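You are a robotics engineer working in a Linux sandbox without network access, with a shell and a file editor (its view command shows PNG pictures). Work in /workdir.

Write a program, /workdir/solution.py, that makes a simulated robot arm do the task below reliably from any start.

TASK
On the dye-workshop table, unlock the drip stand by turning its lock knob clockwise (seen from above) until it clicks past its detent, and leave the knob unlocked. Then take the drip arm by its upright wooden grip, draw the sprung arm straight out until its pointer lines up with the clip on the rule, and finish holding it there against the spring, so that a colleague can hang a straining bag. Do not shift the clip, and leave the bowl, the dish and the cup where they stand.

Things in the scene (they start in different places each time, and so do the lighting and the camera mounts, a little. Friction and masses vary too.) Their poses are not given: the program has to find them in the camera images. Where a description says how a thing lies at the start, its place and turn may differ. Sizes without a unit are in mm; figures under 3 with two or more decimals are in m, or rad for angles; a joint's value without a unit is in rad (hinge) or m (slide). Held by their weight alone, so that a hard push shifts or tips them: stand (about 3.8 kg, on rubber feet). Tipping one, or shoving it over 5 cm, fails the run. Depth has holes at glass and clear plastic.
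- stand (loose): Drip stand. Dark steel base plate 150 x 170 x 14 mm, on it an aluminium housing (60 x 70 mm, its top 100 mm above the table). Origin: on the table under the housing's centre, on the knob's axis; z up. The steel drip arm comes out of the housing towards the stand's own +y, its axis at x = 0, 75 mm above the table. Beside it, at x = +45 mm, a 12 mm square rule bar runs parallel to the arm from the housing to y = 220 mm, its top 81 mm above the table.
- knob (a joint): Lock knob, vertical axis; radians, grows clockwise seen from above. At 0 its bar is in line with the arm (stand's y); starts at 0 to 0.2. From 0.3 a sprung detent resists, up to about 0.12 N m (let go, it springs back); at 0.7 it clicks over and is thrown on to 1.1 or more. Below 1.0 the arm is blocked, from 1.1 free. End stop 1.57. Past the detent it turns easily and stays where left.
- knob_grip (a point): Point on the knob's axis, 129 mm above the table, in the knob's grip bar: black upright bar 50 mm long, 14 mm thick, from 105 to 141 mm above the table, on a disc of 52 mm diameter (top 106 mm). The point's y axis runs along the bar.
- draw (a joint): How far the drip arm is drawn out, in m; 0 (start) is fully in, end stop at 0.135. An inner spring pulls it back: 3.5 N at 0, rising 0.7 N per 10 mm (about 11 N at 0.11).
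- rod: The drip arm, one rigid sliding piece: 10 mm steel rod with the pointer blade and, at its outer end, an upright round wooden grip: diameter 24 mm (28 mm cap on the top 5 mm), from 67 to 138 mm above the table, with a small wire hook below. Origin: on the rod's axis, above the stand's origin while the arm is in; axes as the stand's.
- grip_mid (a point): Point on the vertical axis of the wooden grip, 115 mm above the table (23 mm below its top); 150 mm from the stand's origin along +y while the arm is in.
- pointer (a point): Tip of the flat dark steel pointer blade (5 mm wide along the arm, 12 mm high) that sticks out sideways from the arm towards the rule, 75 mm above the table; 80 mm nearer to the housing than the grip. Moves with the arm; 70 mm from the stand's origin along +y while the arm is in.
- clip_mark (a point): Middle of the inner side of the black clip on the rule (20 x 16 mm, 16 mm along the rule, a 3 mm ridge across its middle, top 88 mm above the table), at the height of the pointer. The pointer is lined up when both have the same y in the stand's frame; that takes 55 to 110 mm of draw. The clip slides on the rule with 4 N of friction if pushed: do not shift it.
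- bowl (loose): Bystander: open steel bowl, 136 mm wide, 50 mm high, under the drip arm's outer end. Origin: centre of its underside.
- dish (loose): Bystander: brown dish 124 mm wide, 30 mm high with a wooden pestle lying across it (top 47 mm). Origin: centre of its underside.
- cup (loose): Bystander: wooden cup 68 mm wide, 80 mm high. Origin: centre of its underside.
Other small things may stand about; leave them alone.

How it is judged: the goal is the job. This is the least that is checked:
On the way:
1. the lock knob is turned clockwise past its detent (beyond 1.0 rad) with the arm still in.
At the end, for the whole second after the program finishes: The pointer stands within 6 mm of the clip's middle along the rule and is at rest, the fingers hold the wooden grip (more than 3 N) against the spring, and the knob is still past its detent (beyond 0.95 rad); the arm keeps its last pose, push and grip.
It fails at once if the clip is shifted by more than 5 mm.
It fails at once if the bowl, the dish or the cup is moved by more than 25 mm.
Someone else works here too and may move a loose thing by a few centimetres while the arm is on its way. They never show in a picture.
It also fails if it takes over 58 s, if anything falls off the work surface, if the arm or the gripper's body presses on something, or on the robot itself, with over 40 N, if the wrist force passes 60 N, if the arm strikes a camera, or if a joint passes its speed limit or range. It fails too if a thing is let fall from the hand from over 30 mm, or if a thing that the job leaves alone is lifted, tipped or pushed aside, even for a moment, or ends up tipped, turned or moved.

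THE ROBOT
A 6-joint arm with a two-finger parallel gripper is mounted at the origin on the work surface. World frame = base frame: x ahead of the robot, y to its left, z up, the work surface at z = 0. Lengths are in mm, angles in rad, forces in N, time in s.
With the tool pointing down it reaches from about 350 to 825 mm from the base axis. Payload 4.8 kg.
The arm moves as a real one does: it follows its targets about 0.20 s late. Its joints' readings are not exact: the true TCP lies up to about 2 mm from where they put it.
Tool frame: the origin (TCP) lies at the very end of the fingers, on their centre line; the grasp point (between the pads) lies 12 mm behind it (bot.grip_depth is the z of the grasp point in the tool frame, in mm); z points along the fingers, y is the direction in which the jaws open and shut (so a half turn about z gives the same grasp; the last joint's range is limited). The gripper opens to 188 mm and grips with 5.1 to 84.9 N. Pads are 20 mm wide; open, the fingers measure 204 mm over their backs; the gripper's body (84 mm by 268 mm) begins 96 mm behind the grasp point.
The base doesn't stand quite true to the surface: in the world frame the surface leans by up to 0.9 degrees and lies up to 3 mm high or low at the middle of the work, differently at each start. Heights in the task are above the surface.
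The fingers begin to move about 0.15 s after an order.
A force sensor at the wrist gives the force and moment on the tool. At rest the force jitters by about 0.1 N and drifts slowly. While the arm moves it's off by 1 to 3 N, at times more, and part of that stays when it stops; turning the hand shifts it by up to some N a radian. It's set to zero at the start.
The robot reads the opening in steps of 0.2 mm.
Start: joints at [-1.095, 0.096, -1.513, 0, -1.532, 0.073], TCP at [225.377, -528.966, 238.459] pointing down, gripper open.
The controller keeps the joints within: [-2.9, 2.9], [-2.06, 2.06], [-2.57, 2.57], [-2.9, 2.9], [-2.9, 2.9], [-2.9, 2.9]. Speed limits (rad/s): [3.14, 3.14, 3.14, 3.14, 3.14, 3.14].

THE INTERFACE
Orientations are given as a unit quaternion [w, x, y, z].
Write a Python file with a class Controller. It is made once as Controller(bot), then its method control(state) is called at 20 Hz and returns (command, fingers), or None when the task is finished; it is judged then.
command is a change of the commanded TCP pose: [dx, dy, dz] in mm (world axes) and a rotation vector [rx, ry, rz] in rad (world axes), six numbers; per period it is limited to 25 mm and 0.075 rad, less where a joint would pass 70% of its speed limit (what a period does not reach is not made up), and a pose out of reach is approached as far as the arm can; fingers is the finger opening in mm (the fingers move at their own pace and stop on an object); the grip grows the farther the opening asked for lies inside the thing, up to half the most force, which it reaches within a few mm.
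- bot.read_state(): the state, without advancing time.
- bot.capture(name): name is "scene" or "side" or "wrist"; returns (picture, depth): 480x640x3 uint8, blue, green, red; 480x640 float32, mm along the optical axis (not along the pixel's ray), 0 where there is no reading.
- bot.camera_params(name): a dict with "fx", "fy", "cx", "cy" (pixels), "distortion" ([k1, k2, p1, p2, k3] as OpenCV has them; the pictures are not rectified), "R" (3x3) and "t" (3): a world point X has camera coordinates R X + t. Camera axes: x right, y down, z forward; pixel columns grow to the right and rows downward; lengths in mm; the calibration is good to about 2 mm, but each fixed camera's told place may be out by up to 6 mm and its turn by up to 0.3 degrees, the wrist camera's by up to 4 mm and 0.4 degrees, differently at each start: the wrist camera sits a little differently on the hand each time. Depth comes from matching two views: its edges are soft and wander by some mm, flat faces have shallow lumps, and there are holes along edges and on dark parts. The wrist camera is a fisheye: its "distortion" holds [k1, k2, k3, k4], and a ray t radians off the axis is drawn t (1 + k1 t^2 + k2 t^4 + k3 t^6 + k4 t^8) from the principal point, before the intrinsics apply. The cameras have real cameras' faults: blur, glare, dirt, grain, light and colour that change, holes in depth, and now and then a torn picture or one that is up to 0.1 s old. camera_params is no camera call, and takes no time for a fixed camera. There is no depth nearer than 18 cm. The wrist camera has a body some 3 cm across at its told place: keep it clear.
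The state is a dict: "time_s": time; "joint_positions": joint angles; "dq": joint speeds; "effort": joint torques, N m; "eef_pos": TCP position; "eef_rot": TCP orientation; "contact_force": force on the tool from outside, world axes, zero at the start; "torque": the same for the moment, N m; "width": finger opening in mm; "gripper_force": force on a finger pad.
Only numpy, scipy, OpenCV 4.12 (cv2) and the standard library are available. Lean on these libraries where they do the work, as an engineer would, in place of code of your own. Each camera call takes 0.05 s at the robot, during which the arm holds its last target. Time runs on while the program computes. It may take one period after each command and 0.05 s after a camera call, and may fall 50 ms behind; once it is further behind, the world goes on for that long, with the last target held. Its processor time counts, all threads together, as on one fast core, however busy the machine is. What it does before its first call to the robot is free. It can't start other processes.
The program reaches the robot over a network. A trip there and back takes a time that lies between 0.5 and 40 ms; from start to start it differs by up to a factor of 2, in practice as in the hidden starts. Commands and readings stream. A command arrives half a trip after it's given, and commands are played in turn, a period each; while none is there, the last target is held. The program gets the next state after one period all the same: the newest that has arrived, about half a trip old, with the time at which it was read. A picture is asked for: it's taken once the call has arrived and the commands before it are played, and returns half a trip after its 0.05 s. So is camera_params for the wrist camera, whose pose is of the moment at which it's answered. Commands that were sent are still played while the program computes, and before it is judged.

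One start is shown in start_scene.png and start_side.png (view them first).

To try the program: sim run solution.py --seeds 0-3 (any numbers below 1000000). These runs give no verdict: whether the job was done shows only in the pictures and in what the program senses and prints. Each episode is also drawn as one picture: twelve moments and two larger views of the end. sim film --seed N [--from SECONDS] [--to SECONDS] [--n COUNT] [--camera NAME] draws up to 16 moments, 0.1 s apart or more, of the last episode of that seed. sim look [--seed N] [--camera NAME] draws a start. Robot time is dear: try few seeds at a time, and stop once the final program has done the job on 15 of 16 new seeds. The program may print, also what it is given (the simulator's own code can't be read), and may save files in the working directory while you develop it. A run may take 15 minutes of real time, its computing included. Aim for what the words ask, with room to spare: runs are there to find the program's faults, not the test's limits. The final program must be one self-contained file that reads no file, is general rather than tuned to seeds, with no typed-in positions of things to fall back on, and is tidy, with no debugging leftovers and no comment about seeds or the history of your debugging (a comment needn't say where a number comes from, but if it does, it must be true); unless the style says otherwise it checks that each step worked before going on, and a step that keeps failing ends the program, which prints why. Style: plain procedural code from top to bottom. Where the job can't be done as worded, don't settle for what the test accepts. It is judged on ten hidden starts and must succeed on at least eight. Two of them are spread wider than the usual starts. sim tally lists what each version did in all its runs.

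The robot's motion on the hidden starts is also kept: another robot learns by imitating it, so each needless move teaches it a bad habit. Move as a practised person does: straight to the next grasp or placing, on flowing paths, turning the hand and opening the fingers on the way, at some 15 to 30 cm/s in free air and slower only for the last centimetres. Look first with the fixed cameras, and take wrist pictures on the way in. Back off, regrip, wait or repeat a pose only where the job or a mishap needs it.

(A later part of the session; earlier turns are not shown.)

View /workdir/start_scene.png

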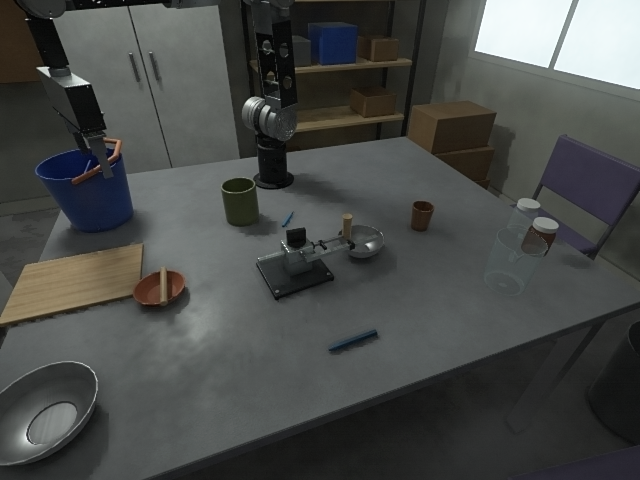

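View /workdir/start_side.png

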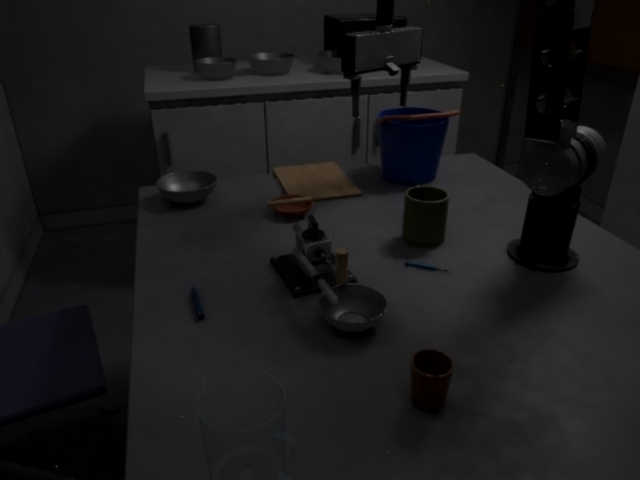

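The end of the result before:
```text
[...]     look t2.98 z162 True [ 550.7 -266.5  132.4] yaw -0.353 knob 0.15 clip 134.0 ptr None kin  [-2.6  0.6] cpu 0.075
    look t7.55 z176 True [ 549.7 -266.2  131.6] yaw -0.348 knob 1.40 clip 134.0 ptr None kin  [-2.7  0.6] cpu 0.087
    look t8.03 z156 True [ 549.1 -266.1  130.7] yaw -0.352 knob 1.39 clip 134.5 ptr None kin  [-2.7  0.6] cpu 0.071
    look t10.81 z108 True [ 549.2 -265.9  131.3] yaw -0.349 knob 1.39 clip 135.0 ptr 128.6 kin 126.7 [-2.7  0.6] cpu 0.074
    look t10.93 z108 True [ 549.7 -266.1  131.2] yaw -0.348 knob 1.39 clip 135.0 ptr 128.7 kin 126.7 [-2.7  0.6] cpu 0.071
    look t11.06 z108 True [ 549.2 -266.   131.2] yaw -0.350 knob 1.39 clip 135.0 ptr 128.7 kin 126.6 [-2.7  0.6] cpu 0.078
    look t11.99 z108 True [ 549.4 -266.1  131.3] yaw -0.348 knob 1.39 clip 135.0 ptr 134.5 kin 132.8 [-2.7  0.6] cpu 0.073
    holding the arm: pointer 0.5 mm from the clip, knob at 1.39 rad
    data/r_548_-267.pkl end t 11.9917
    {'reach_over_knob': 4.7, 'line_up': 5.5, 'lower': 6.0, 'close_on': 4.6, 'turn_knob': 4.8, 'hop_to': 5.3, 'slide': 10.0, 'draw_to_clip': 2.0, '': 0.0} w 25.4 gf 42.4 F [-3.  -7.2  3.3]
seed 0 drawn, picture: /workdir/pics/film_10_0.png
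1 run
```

```bash
cd /workdir; cat > tr.py <<'E'
import pickle,sys,numpy as np
from scipy.spatial.transform import Rotation as Ro
np.set_printoptions(suppress=True,precision=3,linewidth=200)
L=pickle.load(open(sys.argv[1],'rb'));a,b,k=map(float,sys.argv[2:5]);S=L['looks'][-1][2]
f=lambda v,p=1:' '.join('%6.*f'%(p,x) for x in v)
for s,c,o,n in L['ticks'][::int(k)]:
    if not a<=s['time_s']<=b:continue
    R=Ro.from_quat(s['eef_rot'],scalar_first=True).as_matrix()
    print('%5.2f %-9s'%(s['time_s'],n[:9]),'c',f((c[:3]-S.origin)@S.axes),'p',f((s['eef_pos']-S.origin)@S.axes),'yaw %.2f %.2f'%(c[3],np.arctan2(R[1,0],R[0,0])),'F',f(s['contact_force']@S.axes),'Tz %.2f o %.1f w %.1f g %.1f'%(s['torque'][2],o,s['width'],s['gripper_force']))
E
python3 tr.py data/r_548_-267.pkl 1.7 12.5 1
```

View /workdir/pics/film_10_0.png

```text
 1.72 reach_ove c  -34.4  -58.0  213.3 p  -71.4 -116.8  231.1 yaw 0.78 0.40 F   -2.7   -2.3   -0.3 Tz 0.04 o 54.0 w 54.1 g 0.0
 1.77 line_up   c  -27.9  -47.4  209.2 p  -65.0 -106.4  228.7 yaw 0.85 0.47 F   -3.4   -2.7   -0.7 Tz 0.05 o 54.0 w 54.1 g 0.0
 1.89 line_up   c  -21.4  -36.8  204.8 p  -49.0  -80.3  221.3 yaw 0.91 0.64 F   -1.4   -3.7   -0.3 Tz 0.05 o 54.0 w 54.1 g 0.0
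 1.94 line_up   c  -15.2  -26.5  200.4 p  -42.9  -70.0  218.6 yaw 0.97 0.69 F   -1.2   -4.1   -0.8 Tz 0.04 o 54.0 w 54.1 g 0.0
 1.99 line_up   c   -9.6  -17.4  196.0 p  -37.9  -62.3  216.6 yaw 1.02 0.74 F   -2.3   -4.7    0.4 Tz 0.04 o 54.0 w 54.1 g 0.0
 2.04 line_up   c   -5.1   -9.9  191.7 p  -33.7  -56.5  214.0 yaw 1.05 0.79 F   -1.9   -4.9    0.0 Tz 0.05 o 54.0 w 54.1 g 0.0
 2.09 line_up   c   -1.8   -4.4  187.5 p  -29.7  -50.1  210.6 yaw 1.07 0.84 F   -2.5   -4.8   -0.2 Tz 0.05 o 54.0 w 54.1 g 0.0
 2.14 line_up   c    0.4   -0.8  183.6 p  -25.4  -42.4  206.8 yaw 1.08 0.89 F   -4.6   -6.0    0.4 Tz 0.05 o 54.0 w 54.1 g 0.0
 2.19 line_up   c    1.5    1.0  180.0 p  -19.8  -32.7  202.8 yaw 1.09 0.94 F   -2.3   -5.4   -0.0 Tz 0.06 o 54.0 w 54.1 g 0.0
 2.24 line_up   c    1.8    1.5  176.7 p  -14.4  -23.1  198.7 yaw 1.09 0.98 F   -1.2   -5.3    0.2 Tz 0.06 o 54.0 w 54.1 g 0.0
 2.29 line_up   c    1.9    1.5  173.8 p   -9.4  -13.6  194.6 yaw 1.09 1.02 F   -1.3   -3.0    0.4 Tz 0.08 o 54.0 w 54.1 g 0.0
 2.34 line_up   c    1.9    1.5  171.3 p   -4.8   -8.1  190.6 yaw 1.09 1.04 F   -1.3   -3.7   -0.5 Tz 0.06 o 54.0 w 54.1 g 0.0
 2.39 line_up   c    1.9    1.5  169.2 p   -1.5   -4.7  186.8 yaw 1.09 1.06 F   -1.4   -5.3   -0.4 Tz 0.06 o 54.0 w 54.1 g 0.0
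 2.44 line_up   c    2.0    1.5  167.6 p    0.1   -1.4  183.6 yaw 1.09 1.07 F   -1.8   -3.3   -1.1 Tz 0.06 o 54.0 w 54.1 g 0.0
 2.49 lower     c    1.9    1.4  166.1 p    1.9   -0.2  181.5 yaw 1.09 1.08 F   -2.0   -6.0   -0.8 Tz 0.04 o 54.0 w 54.1 g 0.0
 2.62 lower     c    1.6    1.3  164.5 p    3.7    1.4  174.7 yaw 1.08 1.09 F   -1.6   -5.4   -0.7 Tz 0.04 o 54.0 w 54.1 g 0.0
 2.67 lower     c    1.1    1.0  162.4 p    3.3    1.6  172.5 yaw 1.08 1.09 F   -1.8   -5.0   -0.6 Tz 0.05 o 54.0 w 54.1 g 0.0
 2.73 lower     c    0.6    0.8  159.6 p    3.0    1.6  170.8 yaw 1.08 1.09 F   -1.8   -5.2   -0.7 Tz 0.06 o 54.0 w 54.1 g 0.0
 2.77 lower     c    0.3    0.6  156.0 p    2.8    1.5  169.1 yaw 1.08 1.09 F   -1.6   -5.1   -0.5 Tz 0.04 o 54.0 w 54.1 g 0.0
 2.83 lower     c    0.3    0.5  151.6 p    2.4    1.3  167.3 yaw 1.08 1.09 F   -1.8   -5.5    0.4 Tz 0.05 o 54.0 w 54.1 g 0.0
 2.88 lower     c    0.3    0.4  146.6 p    2.1    1.3  165.3 yaw 1.08 1.09 F   -1.5   -5.4    0.1 Tz 0.07 o 54.0 w 54.1 g 0.0
 2.92 lower     c    0.4    0.4  141.2 p    1.7    1.2  162.8 yaw 1.08 1.08 F   -1.2   -5.2    0.1 Tz 0.05 o 54.0 w 54.1 g 0.0
 2.98 lower     c    0.4    0.3  135.9 p    1.3    1.2  159.8 yaw 1.08 1.08 F   -1.6   -5.0    0.2 Tz 0.04 o 54.0 w 54.1 g 0.0
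 3.10 lower     c    0.6    0.2  130.9 p    0.6    1.1  150.0 yaw 1.08 1.08 F   -1.6   -4.7   -0.4 Tz 0.04 o 54.0 w 54.1 g 0.0
 3.15 lower     c    0.8    0.1  126.5 p    0.3    1.1  146.7 yaw 1.07 1.08 F   -1.7   -5.5   -0.8 Tz 0.06 o 54.0 w 54.1 g 0.0
 3.20 lower     c    1.1    0.0  123.1 p    0.1    1.1  143.8 yaw 1.07 1.08 F   -2.0   -5.6    0.4 Tz 0.06 o 54.0 w 54.1 g 0.0
 3.25 lower     c    1.2   -0.0  120.6 p    0.2    0.9  140.3 yaw 1.07 1.08 F   -1.7   -5.4    0.6 Tz 0.05 o 54.0 w 54.1 g 0.0
 3.30 lower     c    1.3   -0.0  119.1 p    0.3    0.7  136.4 yaw 1.07 1.08 F   -1.8   -5.6   -0.5 Tz 0.05 o 21.0 w 54.1 g 0.0
 3.35 lower     c    1.3   -0.0  118.4 p    0.5    0.7  132.4 yaw 1.07 1.08 F   -1.8   -6.0   -0.1 Tz 0.05 o 21.0 w 54.1 g 0.0
 3.40 lower     c    1.3   -0.0  118.2 p    0.6    0.6  128.7 yaw 1.07 1.08 F   -2.2   -5.7   -0.1 Tz 0.06 o 21.0 w 54.1 g 0.0
 3.45 lower     c    1.3   -0.0  118.2 p    0.7    0.6  125.6 yaw 1.07 1.07 F   -2.1   -5.3    0.1 Tz 0.05 o 21.0 w 54.1 g 0.0
 3.50 lower     c    1.3   -0.0  118.2 p    0.8    0.6  123.1 yaw 1.07 1.07 F   -1.9   -4.9   -0.6 Tz 0.06 o 21.0 w 52.2 g 0.0
 3.55 close_on  c    1.3   -0.0  118.2 p    0.9    0.5  121.4 yaw 1.07 1.07 F   -1.9   -5.3   -0.8 Tz 0.06 o 21.0 w 44.3 g 0.0
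 3.60 close_on  c    1.3   -0.0  118.2 p    1.1    0.5  120.3 yaw 1.07 1.07 F   -2.0   -5.4   -0.8 Tz 0.06 o 21.0 w 33.5 g 0.0
 3.65 close_on  c    1.3   -0.0  118.2 p    1.2    0.5  119.6 yaw 1.07 1.07 F   -1.9   -5.5   -0.6 Tz 0.05 o 20.1 w 25.4 g 0.0
 3.70 close_on  c    1.3   -0.0  118.2 p    1.3    0.5  119.2 yaw 1.07 1.07 F   -1.8   -5.3   -0.3 Tz 0.05 o 19.2 w 22.5 g 0.0
 3.75 close_on  c    1.3   -0.0  118.2 p    1.3    0.5  118.9 yaw 1.07 1.07 F   -1.9   -5.3   -0.6 Tz 0.05 o 18.3 w 21.6 g 0.0
 3.80 close_on  c    1.3   -0.0  118.2 p    1.4    0.5  118.7 yaw 1.07 1.07 F   -1.8   -5.4   -0.3 Tz 0.06 o 17.4 w 21.2 g 0.0
 3.85 close_on  c    1.3   -0.0  118.2 p    1.4    0.5  118.6 yaw 1.07 1.07 F   -1.8   -5.5   -0.2 Tz 0.06 o 16.5 w 20.8 g 0.0
 3.90 close_on  c    1.3   -0.0  118.2 p    1.4    0.5  118.5 yaw 1.07 1.07 F   -1.7   -5.5   -0.3 Tz 0.05 o 15.6 w 20.0 g 0.0
 3.95 close_on  c    1.3   -0.0  118.2 p    1.4    0.5  118.4 yaw 1.07 1.07 F   -1.9   -5.4   -0.2 Tz 0.05 o 14.7 w 19.1 g 0.0
 4.00 close_on  c    1.3   -0.0  118.2 p    1.4    0.5  118.4 yaw 1.07 1.07 F   -2.1   -5.3   -0.2 Tz 0.05 o 13.8 w 18.3 g 0.0
 4.05 close_on  c    1.3   -0.0  118.2 p    1.4    0.5  118.3 yaw 1.07 1.07 F   -1.9   -5.3   -0.2 Tz 0.06 o 12.9 w 17.3 g 0.0
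 4.10 close_on  c    1.3   -0.0  118.2 p    1.4    0.5  118.3 yaw 1.07 1.07 F   -1.9   -5.3   -0.1 Tz 0.05 o 12.0 w 16.4 g 0.0
 4.15 close_on  c    1.3   -0.0  118.2 p    1.7    0.4  118.3 yaw 1.07 1.07 F   -1.7   -5.2   -0.1 Tz 0.05 o 11.1 w 15.6 g 0.0
 4.20 close_on  c    1.3   -0.0  118.2 p    2.1    0.5  118.3 yaw 1.07 1.07 F   -2.1   -4.9    0.1 Tz 0.04 o 10.2 w 14.6 g 0.5
 4.25 turn_knob c    1.3   -0.0  118.2 p    2.3    0.4  118.3 yaw 1.07 1.07 F   -1.1   -4.4    0.7 Tz 0.05 o 10.2 w 13.9 g 24.7
 4.30 turn_knob c    1.3   -0.0  118.2 p    2.3    0.4  118.3 yaw 1.06 1.07 F   -1.0   -4.1    0.2 Tz 0.05 o 10.2 w 13.7 g 42.4
 4.35 turn_knob c    1.3   -0.0  118.2 p    2.3    0.4  118.3 yaw 1.05 1.07 F   -1.0   -3.9    0.3 Tz 0.06 o 10.2 w 13.7 g 42.4
 4.40 turn_knob c    1.3   -0.0  118.2 p    2.3    0.4  118.3 yaw 1.03 1.07 F   -1.2   -3.7    0.2 Tz 0.05 o 10.2 w 13.7 g 42.4
 4.45 turn_knob c    1.3   -0.0  118.2 p    2.3    0.4  118.3 yaw 0.99 1.07 F   -0.9   -3.4    0.1 Tz 0.07 o 10.2 w 13.7 g 42.4
 4.50 turn_knob c    1.3   -0.0  118.2 p    2.3    0.4  118.3 yaw 0.95 1.06 F   -0.9   -3.4    0.4 Tz 0.06 o 10.2 w 13.7 g 42.4
 4.55 turn_knob c    1.3   -0.0  118.2 p    2.3    0.4  118.3 yaw 0.90 1.05 F   -1.0   -2.9    0.3 Tz 0.09 o 10.2 w 13.7 g 42.4
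 4.60 turn_knob c    1.3   -0.0  118.2 p    2.3    0.4  118.3 yaw 0.85 1.04 F   -1.1   -2.9    0.4 Tz 0.07 o 10.2 w 13.7 g 42.4
 4.65 turn_knob c    1.3   -0.0  118.2 p    2.3    0.4  118.3 yaw 0.79 1.02 F   -1.1   -3.1    0.1 Tz 0.06 o 10.2 w 13.7 g 42.4
 4.70 turn_knob c    1.3   -0.0  118.2 p    2.3    0.4  118.3 yaw 0.73 0.98 F   -1.3   -3.3    0.7 Tz 0.09 o 10.2 w 13.7 g 42.4
 4.75 turn_knob c    1.3   -0.0  118.2 p    2.4    0.4  118.3 yaw 0.67 0.95 F   -1.2   -3.6    0.4 Tz 0.06 o 10.2 w 13.7 g 42.4
 4.80 turn_knob c    1.3   -0.0  118.2 p    2.4    0.4  118.3 yaw 0.61 0.90 F   -1.6   -3.0   -0.0 Tz 0.10 o 10.2 w 13.7 g 42.4
 4.85 turn_knob c    1.3   -0.0  118.2 p    2.4    0.3  118.3 yaw 0.55 0.85 F   -0.9   -3.3   -0.1 Tz 0.20 o 10.2 w 13.7 g 42.4
 4.90 turn_knob c    1.3   -0.0  118.2 p    2.4    0.3  118.3 yaw 0.49 0.80 F   -0.8   -3.0    0.3 Tz 0.17 o 10.2 w 13.7 g 42.4
 4.95 turn_knob c    1.3   -0.0  118.2 p    2.4    0.3  118.3 yaw 0.44 0.75 F   -0.7   -2.7   -0.2 Tz 0.15 o 10.2 w 13.7 g 42.4
 5.00 turn_knob c    1.3   -0.0  118.2 p    2.5    0.3  118.4 yaw 0.38 0.69 F   -0.4   -3.0   -0.3 Tz 0.13 o 10.2 w 13.7 g 42.4
 5.05 turn_knob c    1.3   -0.0  118.2 p    2.5    0.3  118.4 yaw 0.32 0.63 F   -0.4   -2.9   -0.5 Tz 0.12 o 10.2 w 13.7 g 42.4
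 5.10 turn_knob c    1.3   -0.0  118.2 p    2.5    0.2  118.3 yaw 0.26 0.58 F   -1.2   -2.8   -1.0 Tz 0.10 o 10.2 w 13.7 g 42.4
 5.15 turn_knob c    1.3   -0.0  118.2 p    2.5    0.2  118.4 yaw 0.20 0.52 F   -1.3   -3.4   -1.0 Tz 0.07 o 10.2 w 13.7 g 42.4
 5.20 turn_knob c    1.3   -0.0  118.2 p    2.5    0.2  118.3 yaw 0.14 0.46 F    0.3   -3.1   -1.3 Tz 0.06 o 10.2 w 13.7 g 42.4
 5.25 turn_knob c    1.3   -0.0  118.2 p    2.6    0.2  118.4 yaw 0.08 0.40 F    0.4   -3.8   -0.6 Tz 0.05 o 10.2 w 13.7 g 42.4
 5.30 turn_knob c    1.3   -0.0  118.2 p    2.6    0.1  118.4 yaw 0.02 0.34 F    1.0   -2.4   -1.5 Tz 0.02 o 10.2 w 13.7 g 42.4
 5.35 turn_knob c    1.3   -0.0  118.2 p    2.6    0.1  118.4 yaw -0.03 0.28 F    0.6   -2.5   -0.4 Tz -0.00 o 10.2 w 13.7 g 42.4
 5.40 turn_knob c    1.3   -0.0  118.2 p    2.6    0.1  118.4 yaw -0.08 0.22 F    0.3   -2.4   -2.1 Tz -0.01 o 10.2 w 13.7 g 42.4
 5.45 turn_knob c    1.3   -0.0  118.2 p    2.6    0.0  118.4 yaw -0.12 0.16 F    0.6   -2.6   -1.0 Tz -0.04 o 10.2 w 13.7 g 42.4
 5.50 turn_knob c    1.3   -0.0  118.2 p    2.6   -0.1  118.4 yaw -0.16 0.10 F    0.7   -2.3   -1.4 Tz 0.05 o 10.2 w 13.7 g 42.4
 5.55 turn_knob c    1.3   -0.0  118.2 p    2.6   -0.1  118.4 yaw -0.18 0.05 F    1.0   -1.1   -0.6 Tz 0.09 o 10.2 w 13.7 g 42.4
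 5.60 turn_knob c    1.4   -0.0  118.2 p    2.7   -0.1  118.4 yaw -0.19 0.00 F    0.9   -1.3   -1.1 Tz 0.02 o 10.2 w 13.7 g 42.4
 5.65 turn_knob c    1.4   -0.0  118.2 p    2.6   -0.1  118.4 yaw -0.20 -0.05 F    1.0   -1.7   -1.1 Tz 0.03 o 10.2 w 13.7 g 42.4
 5.70 turn_knob c    1.4    0.0  118.2 p    2.6   -0.2  118.4 yaw -0.20 -0.09 F    1.7   -1.6   -1.5 Tz 0.04 o 10.2 w 13.7 g 42.4
 5.75 turn_knob c    1.4    0.0  118.2 p    2.7   -0.2  118.4 yaw -0.20 -0.12 F    1.7   -1.4   -1.1 Tz 0.03 o 10.2 w 13.7 g 42.4
 5.80 turn_knob c    1.5    0.0  118.2 p    2.6   -0.2  118.4 yaw -0.20 -0.15 F    1.6   -1.2   -1.6 Tz 0.03 o 10.2 w 13.7 g 42.4
 5.85 hop_to    c    1.5    0.0  118.2 p    2.6   -0.2  118.4 yaw -0.20 -0.16 F    1.8   -1.1   -1.7 Tz 0.03 o 54.0 w 13.7 g 42.4
 5.90 hop_to    c    1.5    0.0  118.2 p    2.6   -0.2  118.4 yaw -0.20 -0.18 F    1.8   -1.8   -1.1 Tz 0.03 o 54.0 w 13.7 g 42.4
 5.95 hop_to    c    1.5    0.0  118.2 p    2.7   -0.2  118.3 yaw -0.20 -0.19 F    1.6   -1.2    0.6 Tz 0.03 o 54.0 w 13.7 g 42.4
 6.00 hop_to    c    1.5    0.0  118.2 p    2.7   -0.2  118.3 yaw -0.20 -0.19 F    1.2   -0.7    1.5 Tz 0.04 o 54.0 w 13.7 g 42.4
 6.05 hop_to    c    1.5    0.0  118.2 p    2.4   -0.4  118.3 yaw -0.20 -0.20 F   -2.3   -1.8    1.5 Tz 0.04 o 54.0 w 15.6 g 0.0
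 6.10 hop_to    c    1.5    0.0  118.2 p    0.4   -0.4  117.8 yaw -0.20 -0.20 F   -2.7   -1.3   -0.7 Tz 0.02 o 54.0 w 23.5 g 0.0
 6.15 line_up   c    1.5    0.0  118.9 p   -1.2   -0.2  117.9 yaw -0.20 -0.20 F   -2.6   -0.9    0.4 Tz 0.02 o 54.0 w 34.3 g 0.0
 6.20 line_up   c    1.4    0.1  121.3 p   -1.2   -0.3  117.8 yaw -0.20 -0.20 F   -2.1   -1.7    0.1 Tz 0.02 o 54.0 w 45.6 g 0.0
 6.25 line_up   c    1.4    0.1  126.3 p   -1.1   -0.2  117.9 yaw -0.20 -0.20 F   -2.5   -1.5    0.0 Tz 0.02 o 54.0 w 51.0 g 0.0
 6.30 line_up   c    1.3    0.2  133.6 p   -1.0   -0.3  117.9 yaw -0.20 -0.20 F   -2.4   -1.8   -0.1 Tz 0.02 o 54.0 w 53.0 g 0.0
 6.35 line_up   c    1.2    0.3  142.8 p   -1.0   -0.2  117.8 yaw -0.20 -0.20 F   -2.4   -1.3   -0.4 Tz 0.02 o 54.0 w 53.7 g 0.0
 6.40 line_up   c    1.1    0.5  152.6 p   -1.0   -0.3  117.9 yaw -0.20 -0.20 F   -2.1   -1.8   -0.6 Tz 0.02 o 54.0 w 53.9 g 0.0
 6.45 line_up   c    1.0    1.1  161.7 p   -1.6   -0.2  119.0 yaw -0.20 -0.20 F   -2.7   -1.3   -1.9 Tz 0.02 o 54.0 w 53.9 g 0.0
 6.50 line_up   c    1.0    3.0  169.1 p   -2.0   -0.1  122.6 yaw -0.20 -0.20 F   -3.3   -2.3   -2.4 Tz 0.02 o 54.0 w 54.1 g 0.0
 6.55 line_up   c    0.9    6.9  173.9 p   -1.6   -0.0  129.3 yaw -0.21 -0.20 F   -3.4   -2.5   -1.7 Tz 0.02 o 54.0 w 54.1 g 0.0
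 6.60 line_up   c    0.9   13.3  176.3 p   -0.7    0.0  137.9 yaw -0.21 -0.20 F   -2.5   -2.4   -0.7 Tz 0.02 o 54.0 w 54.1 g 0.0
 6.65 line_up   c    0.9   22.0  176.8 p    0.2    0.1  147.0 yaw -0.22 -0.20 F   -1.5   -1.7   -0.0 Tz 0.02 o 54.0 w 54.1 g 0.0
 6.70 line_up   c    1.0   32.7  176.7 p    0.7    0.4  155.3 yaw -0.23 -0.21 F   -1.3   -1.4    1.0 Tz 0.02 o 54.0 w 54.1 g 0.0
 6.75 line_up   c    1.0   44.8  176.6 p    0.8    1.2  162.3 yaw -0.25 -0.21 F   -2.4   -2.0    1.0 Tz 0.04 o 54.0 w 54.1 g 0.0
 6.80 line_up   c    1.0   57.4  176.4 p    0.7    2.6  167.4 yaw -0.26 -0.22 F   -3.0   -3.7    0.2 Tz 0.02 o 54.0 w 54.1 g 0.0
 6.85 line_up   c    1.1   70.0  176.2 p    0.5    7.5  170.9 yaw -0.27 -0.23 F   -1.9   -5.2    1.7 Tz 0.02 o 54.0 w 54.1 g 0.0
 6.90 line_up   c    1.1   82.6  176.1 p    0.7   17.4  172.8 yaw -0.28 -0.24 F   -2.8   -5.2    2.4 Tz 0.02 o 54.0 w 54.1 g 0.0
 6.95 line_up   c    1.1   95.2  175.9 p    0.8   27.3  174.0 yaw -0.30 -0.24 F   -2.8   -1.6    0.6 Tz 0.03 o 54.0 w 54.1 g 0.0
 7.00 line_up   c    1.2  107.8  175.7 p    0.9   37.4  174.8 yaw -0.31 -0.26 F   -2.5   -1.5    0.0 Tz 0.01 o 54.0 w 54.1 g 0.0
 7.05 line_up   c    1.2  119.9  175.2 p    1.0   48.7  175.1 yaw -0.32 -0.27 F   -2.4   -2.5    0.6 Tz 0.03 o 54.0 w 54.1 g 0.0
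 7.10 line_up   c    1.3  130.6  174.4 p    1.2   60.6  175.3 yaw -0.33 -0.28 F   -2.3   -1.5    0.6 Tz 0.03 o 54.0 w 54.1 g 0.0
 7.15 line_up   c    1.3  139.3  173.1 p    1.4   72.7  175.6 yaw -0.34 -0.29 F   -2.1   -1.1    0.8 Tz -0.00 o 54.0 w 54.1 g 0.0
 7.20 line_up   c    1.3  145.6  171.5 p    1.6   84.9  176.2 yaw -0.35 -0.30 F   -2.6   -1.3   -0.0 Tz 0.01 o 54.0 w 54.1 g 0.0
 7.25 line_up   c    1.4  149.4  169.5 p    1.8   97.1  177.0 yaw -0.35 -0.31 F   -2.6   -1.6   -1.0 Tz 0.02 o 54.0 w 54.1 g 0.0
 7.30 line_up   c    1.4  151.2  167.3 p    1.8  109.3  177.7 yaw -0.35 -0.32 F   -2.2   -1.8    0.1 Tz 0.01 o 54.0 w 54.1 g 0.0
 7.35 line_up   c    1.4  151.7  165.1 p    1.5  121.6  177.6 yaw -0.35 -0.33 F   -1.3   -1.3    1.1 Tz 0.01 o 54.0 w 54.1 g 0.0
 7.40 line_up   c    1.4  151.7  162.9 p    1.0  131.9  176.6 yaw -0.35 -0.34 F   -2.9    2.6    0.6 Tz 0.03 o 54.0 w 54.1 g 0.0
 7.45 line_up   c    1.4  151.6  161.0 p    0.9  137.1  175.2 yaw -0.35 -0.34 F   -2.5   -1.5   -0.4 Tz 0.01 o 54.0 w 54.1 g 0.0
 7.50 line_up   c    1.5  151.6  159.4 p    0.9  142.4  173.8 yaw -0.35 -0.35 F   -2.8    0.8    0.3 Tz 0.02 o 54.0 w 54.1 g 0.0
 7.55 lower     c    1.4  151.6  158.1 p    1.7  145.7  172.3 yaw -0.35 -0.35 F   -2.3   -0.1   -0.3 Tz 0.02 o 54.0 w 54.1 g 0.0
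 7.67 lower     c    1.1  151.6  156.6 p    3.6  149.8  167.6 yaw -0.35 -0.35 F   -2.4   -1.0   -0.2 Tz 0.01 o 54.0 w 54.1 g 0.0
 7.72 lower     c    0.7  151.6  154.5 p    3.3  150.4  165.3 yaw -0.35 -0.35 F   -2.6   -0.9   -0.9 Tz 0.02 o 54.0 w 54.1 g 0.0
 7.78 lower     c    0.2  151.6  151.6 p    2.9  150.7  163.4 yaw -0.35 -0.35 F   -2.3   -0.7   -0.2 Tz 0.02 o 54.0 w 54.1 g 0.0
 7.83 lower     c   -0.0  151.6  147.6 p    2.6  150.8  161.6 yaw -0.35 -0.35 F   -2.2   -1.2   -0.1 Tz 0.02 o 54.0 w 54.1 g 0.0
 7.88 lower     c   -0.1  151.5  142.6 p    2.2  150.9  159.7 yaw -0.35 -0.35 F   -2.1   -0.8    0.4 Tz 0.01 o 54.0 w 54.1 g 0.0
 7.92 lower     c   -0.0  151.5  136.8 p    1.8  151.0  157.6 yaw -0.35 -0.35 F   -2.3   -0.9    0.2 Tz 0.02 o 54.0 w 54.1 g 0.0
 7.97 lower     c    0.1  151.4  130.6 p    1.4  151.1  155.0 yaw -0.35 -0.35 F   -2.5   -1.6    0.3 Tz 0.02 o 54.0 w 54.1 g 0.0
 8.03 lower     c    0.1  151.3  124.4 p    1.1  151.1  151.7 yaw -0.35 -0.35 F   -2.4   -1.0    0.0 Tz 0.02 o 54.0 w 54.1 g 0.0
 8.16 lower     c    0.2  151.2  118.6 p    0.3  151.0  140.0 yaw -0.35 -0.35 F   -2.5   -1.5   -1.0 Tz -0.00 o 54.0 w 54.1 g 0.0
 8.21 lower     c    0.3  151.1  113.6 p   -0.0  151.0  136.4 yaw -0.35 -0.35 F   -3.2   -1.4    0.1 Tz 0.01 o 54.0 w 54.1 g 0.0
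 8.26 lower     c    0.3  151.0  109.6 p    0.1  151.0  133.3 yaw -0.35 -0.35 F   -2.0   -1.3    0.5 Tz 0.01 o 54.0 w 54.1 g 0.0
 8.31 lower     c    0.4  151.0  106.7 p    0.3  151.0  129.4 yaw -0.35 -0.35 F   -2.4   -1.5    0.5 Tz 0.02 o 54.0 w 54.1 g 0.0
 8.36 lower     c    0.4  150.9  105.0 p    0.3  151.1  124.8 yaw -0.35 -0.35 F   -2.1   -2.1   -0.0 Tz 0.01 o 35.0 w 54.1 g 0.0
 8.41 lower     c    0.4  150.9  104.2 p    0.2  151.2  120.2 yaw -0.35 -0.35 F   -2.4   -1.2   -0.1 Tz 0.02 o 35.0 w 54.1 g 0.0
 8.46 lower     c    0.4  150.9  104.0 p    0.1  151.1  116.0 yaw -0.35 -0.35 F   -2.3   -1.4   -0.3 Tz 0.02 o 35.0 w 54.1 g 0.0
 8.51 lower     c    0.4  150.9  104.0 p    0.1  151.0  112.4 yaw -0.35 -0.35 F   -2.6   -0.3   -0.6 Tz 0.02 o 35.0 w 54.1 g 0.0
 8.56 lower     c    0.4  150.9  104.0 p    0.1  151.0  109.6 yaw -0.35 -0.35 F   -2.4   -1.4   -0.4 Tz 0.01 o 35.0 w 52.2 g 0.0
 8.61 close_on  c    0.4  150.9  104.0 p    0.1  151.0  107.6 yaw -0.35 -0.35 F   -2.1   -1.8   -0.9 Tz 0.01 o 35.0 w 44.3 g 0.0
 8.66 close_on  c    0.4  150.9  104.0 p    0.2  151.0  106.3 yaw -0.35 -0.35 F   -2.3   -1.8   -0.5 Tz 0.02 o 35.0 w 38.3 g 0.0
 8.71 close_on  c    0.4  150.9  104.0 p    0.3  151.0  105.6 yaw -0.35 -0.35 F   -2.3   -1.4    0.0 Tz 0.01 o 34.1 w 36.2 g 0.0
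 8.76 close_on  c    0.4  150.9  104.0 p    0.4  151.0  105.0 yaw -0.35 -0.35 F   -1.9   -1.0   -0.3 Tz 0.01 o 33.2 w 35.4 g 0.0
 8.81 close_on  c    0.4  150.9  104.0 p    0.4  151.0  104.7 yaw -0.35 -0.35 F   -2.2   -1.2   -0.2 Tz 0.03 o 32.3 w 35.2 g 0.0
 8.86 close_on  c    0.4  150.9  104.0 p    0.5  151.0  104.5 yaw -0.35 -0.35 F   -2.3   -1.2   -0.2 Tz 0.02 o 31.4 w 34.9 g 0.0
 8.91 close_on  c    0.4  150.9  104.0 p    0.5  151.0  104.4 yaw -0.35 -0.35 F   -2.2   -1.3   -0.0 Tz 0.03 o 30.5 w 34.7 g 0.0
 8.96 close_on  c    0.4  150.9  104.0 p    0.5  151.0  104.3 yaw -0.35 -0.35 F   -2.3   -1.3   -0.0 Tz 0.02 o 29.6 w 33.9 g 0.0
 9.01 close_on  c    0.4  150.9  104.0 p    0.5  151.0  104.2 yaw -0.35 -0.35 F   -2.4   -1.4    0.0 Tz 0.02 o 28.7 w 33.1 g 0.0
 9.06 close_on  c    0.4  150.9  104.0 p    0.4  151.0  104.1 yaw -0.35 -0.35 F   -2.5   -1.4   -0.1 Tz 0.01 o 27.8 w 32.2 g 0.0
 9.11 close_on  c    0.4  150.9  104.0 p    0.4  151.0  104.1 yaw -0.35 -0.35 F   -2.4   -1.6   -0.1 Tz 0.02 o 26.9 w 31.4 g 0.0
 9.16 close_on  c    0.4  150.9  104.0 p    0.4  150.8  104.1 yaw -0.35 -0.35 F   -2.1   -2.5    0.1 Tz 0.02 o 26.0 w 30.4 g 0.5
 9.21 close_on  c    0.4  150.9  104.0 p    0.4  150.4  104.1 yaw -0.35 -0.35 F   -2.3   -2.9    0.1 Tz 0.02 o 25.1 w 29.5 g 0.5
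 9.26 close_on  c    0.4  150.9  104.0 p    0.4  149.9  104.1 yaw -0.35 -0.35 F   -2.3   -2.2    0.5 Tz 0.02 o 24.2 w 28.7 g 0.2
 9.31 close_on  c    0.4  150.9  104.0 p    0.5  149.5  104.1 yaw -0.35 -0.35 F   -2.1   -2.8    0.3 Tz 0.03 o 23.3 w 27.7 g 0.6
 9.36 close_on  c    0.4  150.9  104.0 p    0.5  149.1  104.1 yaw -0.35 -0.35 F   -2.1   -0.9    0.2 Tz 0.02 o 22.4 w 26.8 g 4.4
 9.41 slide     c    0.4  151.1  104.0 p    0.4  149.1  104.1 yaw -0.35 -0.35 F   -2.1   -1.4    0.4 Tz 0.02 o 18.0 w 26.2 g 22.5
 9.46 slide     c    0.4  151.6  104.0 p    0.5  149.1  104.1 yaw -0.35 -0.35 F   -2.1   -1.4    0.2 Tz 0.01 o 18.0 w 25.6 g 41.4
 9.51 slide     c    0.4  152.7  104.0 p    0.5  149.1  104.1 yaw -0.35 -0.35 F   -2.0   -1.3    0.1 Tz 0.01 o 18.0 w 25.4 g 42.5
 9.56 slide     c    0.4  154.6  104.0 p    0.5  149.1  104.1 yaw -0.35 -0.35 F   -2.0   -1.4    0.3 Tz 0.02 o 18.0 w 25.4 g 42.5
 9.61 slide     c    0.4  157.4  104.0 p    0.5  149.1  104.1 yaw -0.35 -0.35 F   -2.0   -1.6    0.2 Tz 0.02 o 18.0 w 25.4 g 42.4
 9.66 slide     c    0.4  161.1  104.0 p    0.5  149.1  104.1 yaw -0.35 -0.35 F   -1.9   -2.3    0.1 Tz 0.02 o 18.0 w 25.4 g 42.5
 9.71 slide     c    0.4  165.6  104.0 p    0.5  149.1  104.0 yaw -0.35 -0.35 F   -2.1   -1.7    2.0 Tz 0.02 o 18.0 w 25.4 g 42.4
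 9.76 slide     c    0.5  170.8  104.0 p    0.4  149.2  103.9 yaw -0.35 -0.35 F   -1.7   -3.2    3.7 Tz 0.01 o 18.0 w 25.4 g 42.4
 9.81 slide     c    0.5  176.5  104.0 p    0.4  149.0  103.9 yaw -0.35 -0.35 F   -1.6   -4.8    4.1 Tz 0.00 o 18.0 w 25.4 g 42.5
 9.86 slide     c    0.5  182.4  104.1 p    0.4  151.3  103.7 yaw -0.35 -0.35 F   -1.4   -7.7    6.7 Tz 0.01 o 18.0 w 25.4 g 42.4
 9.91 slide     c    0.5  188.4  104.2 p    0.4  155.3  103.7 yaw -0.35 -0.35 F   -1.7   -5.6    7.0 Tz -0.01 o 18.0 w 25.4 g 42.5
 9.96 slide     c    0.6  194.1  104.3 p    0.4  159.4  103.7 yaw -0.35 -0.35 F   -2.6   -7.2    7.0 Tz -0.00 o 18.0 w 25.4 g 42.4
10.01 slide     c    0.6  199.3  104.4 p    0.4  164.1  103.6 yaw -0.35 -0.35 F   -4.3   -6.6    7.1 Tz 0.00 o 18.0 w 25.4 g 42.4
10.06 slide     c    0.6  203.8  104.5 p    0.4  169.2  103.5 yaw -0.35 -0.35 F   -4.2   -6.2    8.3 Tz 0.00 o 18.0 w 25.4 g 42.4
10.11 slide     c    0.6  207.5  104.6 p    0.3  174.4  103.5 yaw -0.35 -0.35 F   -4.2   -7.4    8.1 Tz 0.01 o 18.0 w 25.4 g 42.4
10.16 slide     c    0.6  210.2  104.7 p    0.3  179.7  103.5 yaw -0.35 -0.35 F   -4.7   -7.2    7.2 Tz 0.00 o 18.0 w 25.4 g 42.4
10.21 slide     c    0.7  212.1  104.8 p    0.3  184.9  103.4 yaw -0.35 -0.35 F   -5.0   -7.8    7.3 Tz 0.00 o 18.0 w 25.4 g 42.4
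10.26 slide     c    0.7  213.3  104.8 p    0.2  189.6  103.4 yaw -0.35 -0.35 F   -4.9   -8.3    6.9 Tz -0.00 o 18.0 w 25.4 g 42.4
10.31 slide     c    0.7  213.8  104.9 p    0.2  193.9  103.4 yaw -0.35 -0.35 F   -4.1   -8.5    7.2 Tz -0.00 o 18.0 w 25.4 g 42.4
10.36 slide     c    0.7  213.9  105.0 p    0.2  197.4  103.4 yaw -0.35 -0.35 F   -4.0   -8.8    6.9 Tz 0.01 o 18.0 w 25.4 g 42.4
10.41 slide     c    0.7  213.9  105.1 p    0.2  200.3  103.3 yaw -0.35 -0.35 F   -4.4   -8.1    6.6 Tz 0.00 o 18.0 w 25.4 g 42.4
10.46 slide     c    0.7  213.9  105.1 p    0.1  202.5  103.3 yaw -0.35 -0.35 F   -3.9   -8.1    5.8 Tz 0.02 o 18.0 w 25.4 g 42.4
10.51 slide     c    0.7  213.9  105.2 p    0.1  204.1  103.3 yaw -0.35 -0.35 F   -4.0   -8.6    6.2 Tz 0.02 o 18.0 w 25.4 g 42.4
10.56 slide     c    0.7  213.9  105.3 p    0.1  205.1  103.3 yaw -0.35 -0.35 F   -3.9   -8.7    5.9 Tz 0.02 o 18.0 w 25.4 g 42.4
10.61 slide     c    0.7  213.9  105.3 p    0.1  205.8  103.3 yaw -0.35 -0.35 F   -3.5   -8.9    5.7 Tz 0.00 o 18.0 w 25.4 g 42.4
10.66 slide     c    0.7  213.9  105.4 p    0.1  206.2  103.4 yaw -0.35 -0.35 F   -3.1   -9.1    5.6 Tz 0.02 o 18.0 w 25.4 g 42.4
10.71 slide     c    0.7  213.9  105.4 p    0.1  206.4  103.4 yaw -0.35 -0.35 F   -3.4   -9.0    5.5 Tz 0.01 o 18.0 w 25.4 g 42.4
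10.76 slide     c    0.7  213.9  105.5 p    0.0  206.5  103.4 yaw -0.35 -0.35 F   -3.6   -9.1    5.4 Tz 0.02 o 18.0 w 25.4 g 42.4
10.81 draw_to_c c    0.7  213.9  105.5 p    0.0  206.6  103.4 yaw -0.35 -0.35 F   -3.5   -9.0    5.2 Tz 0.03 o 18.0 w 25.4 g 42.4
10.93 draw_to_c c    0.7  213.9  105.5 p    0.0  206.7  103.4 yaw -0.35 -0.35 F   -3.3   -9.0    4.8 Tz 0.01 o 18.0 w 25.4 g 42.4
11.06 slide     c    0.7  214.1  105.5 p    0.0  206.7  103.4 yaw -0.35 -0.35 F   -3.2   -9.0    4.6 Tz 0.02 o 18.0 w 25.4 g 42.4
11.19 slide     c    0.7  214.7  105.5 p    0.0  206.7  103.4 yaw -0.35 -0.35 F   -3.3   -8.9    4.6 Tz 0.03 o 18.0 w 25.4 g 42.4
11.24 slide     c    0.7  215.7  105.6 p    0.0  206.7  103.4 yaw -0.35 -0.35 F   -3.2   -9.0    4.4 Tz 0.01 o 18.0 w 25.4 g 42.4
11.29 slide     c    0.7  217.1  105.6 p    0.0  206.7  103.4 yaw -0.35 -0.35 F   -3.4   -9.1    4.4 Tz 0.02 o 18.0 w 25.4 g 42.4
11.34 slide     c    0.7  218.4  105.6 p    0.0  206.9  103.4 yaw -0.35 -0.35 F   -3.4   -9.1    4.2 Tz 0.01 o 18.0 w 25.4 g 42.4
11.39 slide     c    0.7  219.5  105.6 p    0.0  207.2  103.4 yaw -0.35 -0.35 F   -3.3   -9.2    4.3 Tz 0.02 o 18.0 w 25.4 g 42.4
11.44 slide     c    0.7  220.1  105.7 p    0.0  207.8  103.4 yaw -0.35 -0.35 F   -3.2   -9.5    3.8 Tz 0.01 o 18.0 w 25.4 g 42.5
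11.49 slide     c    0.7  220.2  105.7 p   -0.0  208.6  103.4 yaw -0.35 -0.36 F   -3.4   -9.2    3.5 Tz 0.02 o 18.0 w 25.4 g 42.5
11.54 slide     c    0.7  220.2  105.7 p   -0.0  209.6  103.4 yaw -0.35 -0.36 F   -3.0   -9.2    3.8 Tz 0.01 o 18.0 w 25.4 g 42.4
11.59 slide     c    0.7  220.2  105.7 p   -0.0  210.5  103.4 yaw -0.35 -0.36 F   -3.3   -8.9    4.1 Tz 0.01 o 18.0 w 25.4 g 42.4
11.64 slide     c    0.7  220.2  105.7 p   -0.0  211.2  103.4 yaw -0.35 -0.35 F   -3.4   -9.4    4.4 Tz 0.02 o 18.0 w 25.4 g 42.4
11.69 slide     c    0.7  220.2  105.8 p   -0.0  211.8  103.4 yaw -0.35 -0.35 F   -3.1   -9.5    4.1 Tz 0.01 o 18.0 w 25.4 g 42.4
11.74 slide     c    0.7  220.2  105.8 p   -0.0  212.2  103.4 yaw -0.35 -0.35 F   -2.8   -9.5    3.8 Tz 0.02 o 18.0 w 25.4 g 42.4
11.79 slide     c    0.7  220.2  105.8 p   -0.0  212.4  103.4 yaw -0.35 -0.35 F   -2.8   -9.3    3.5 Tz 0.03 o 18.0 w 25.4 g 42.4
11.84 slide     c    0.7  220.2  105.8 p   -0.1  212.5  103.4 yaw -0.35 -0.35 F   -2.8   -9.5    3.6 Tz 0.02 o 18.0 w 25.4 g 42.5
11.89 slide     c    0.7  220.2  105.8 p   -0.1  212.6  103.4 yaw -0.35 -0.35 F   -2.5   -9.4    3.4 Tz 0.03 o 18.0 w 25.4 g 42.4
11.94 draw_to_c c    0.7  220.2  105.8 p   -0.1  212.7  103.4 yaw -0.35 -0.35 F   -2.7   -9.1    3.4 Tz 0.01 o 18.0 w 25.4 g 42.4
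11.99           c    0.7  220.2  105.8 p   -0.1  212.7  103.4 yaw -0.35 -0.35 F   -2.6   -9.2    3.4 Tz 0.02 o 18.0 w 25.4 g 42.4
```

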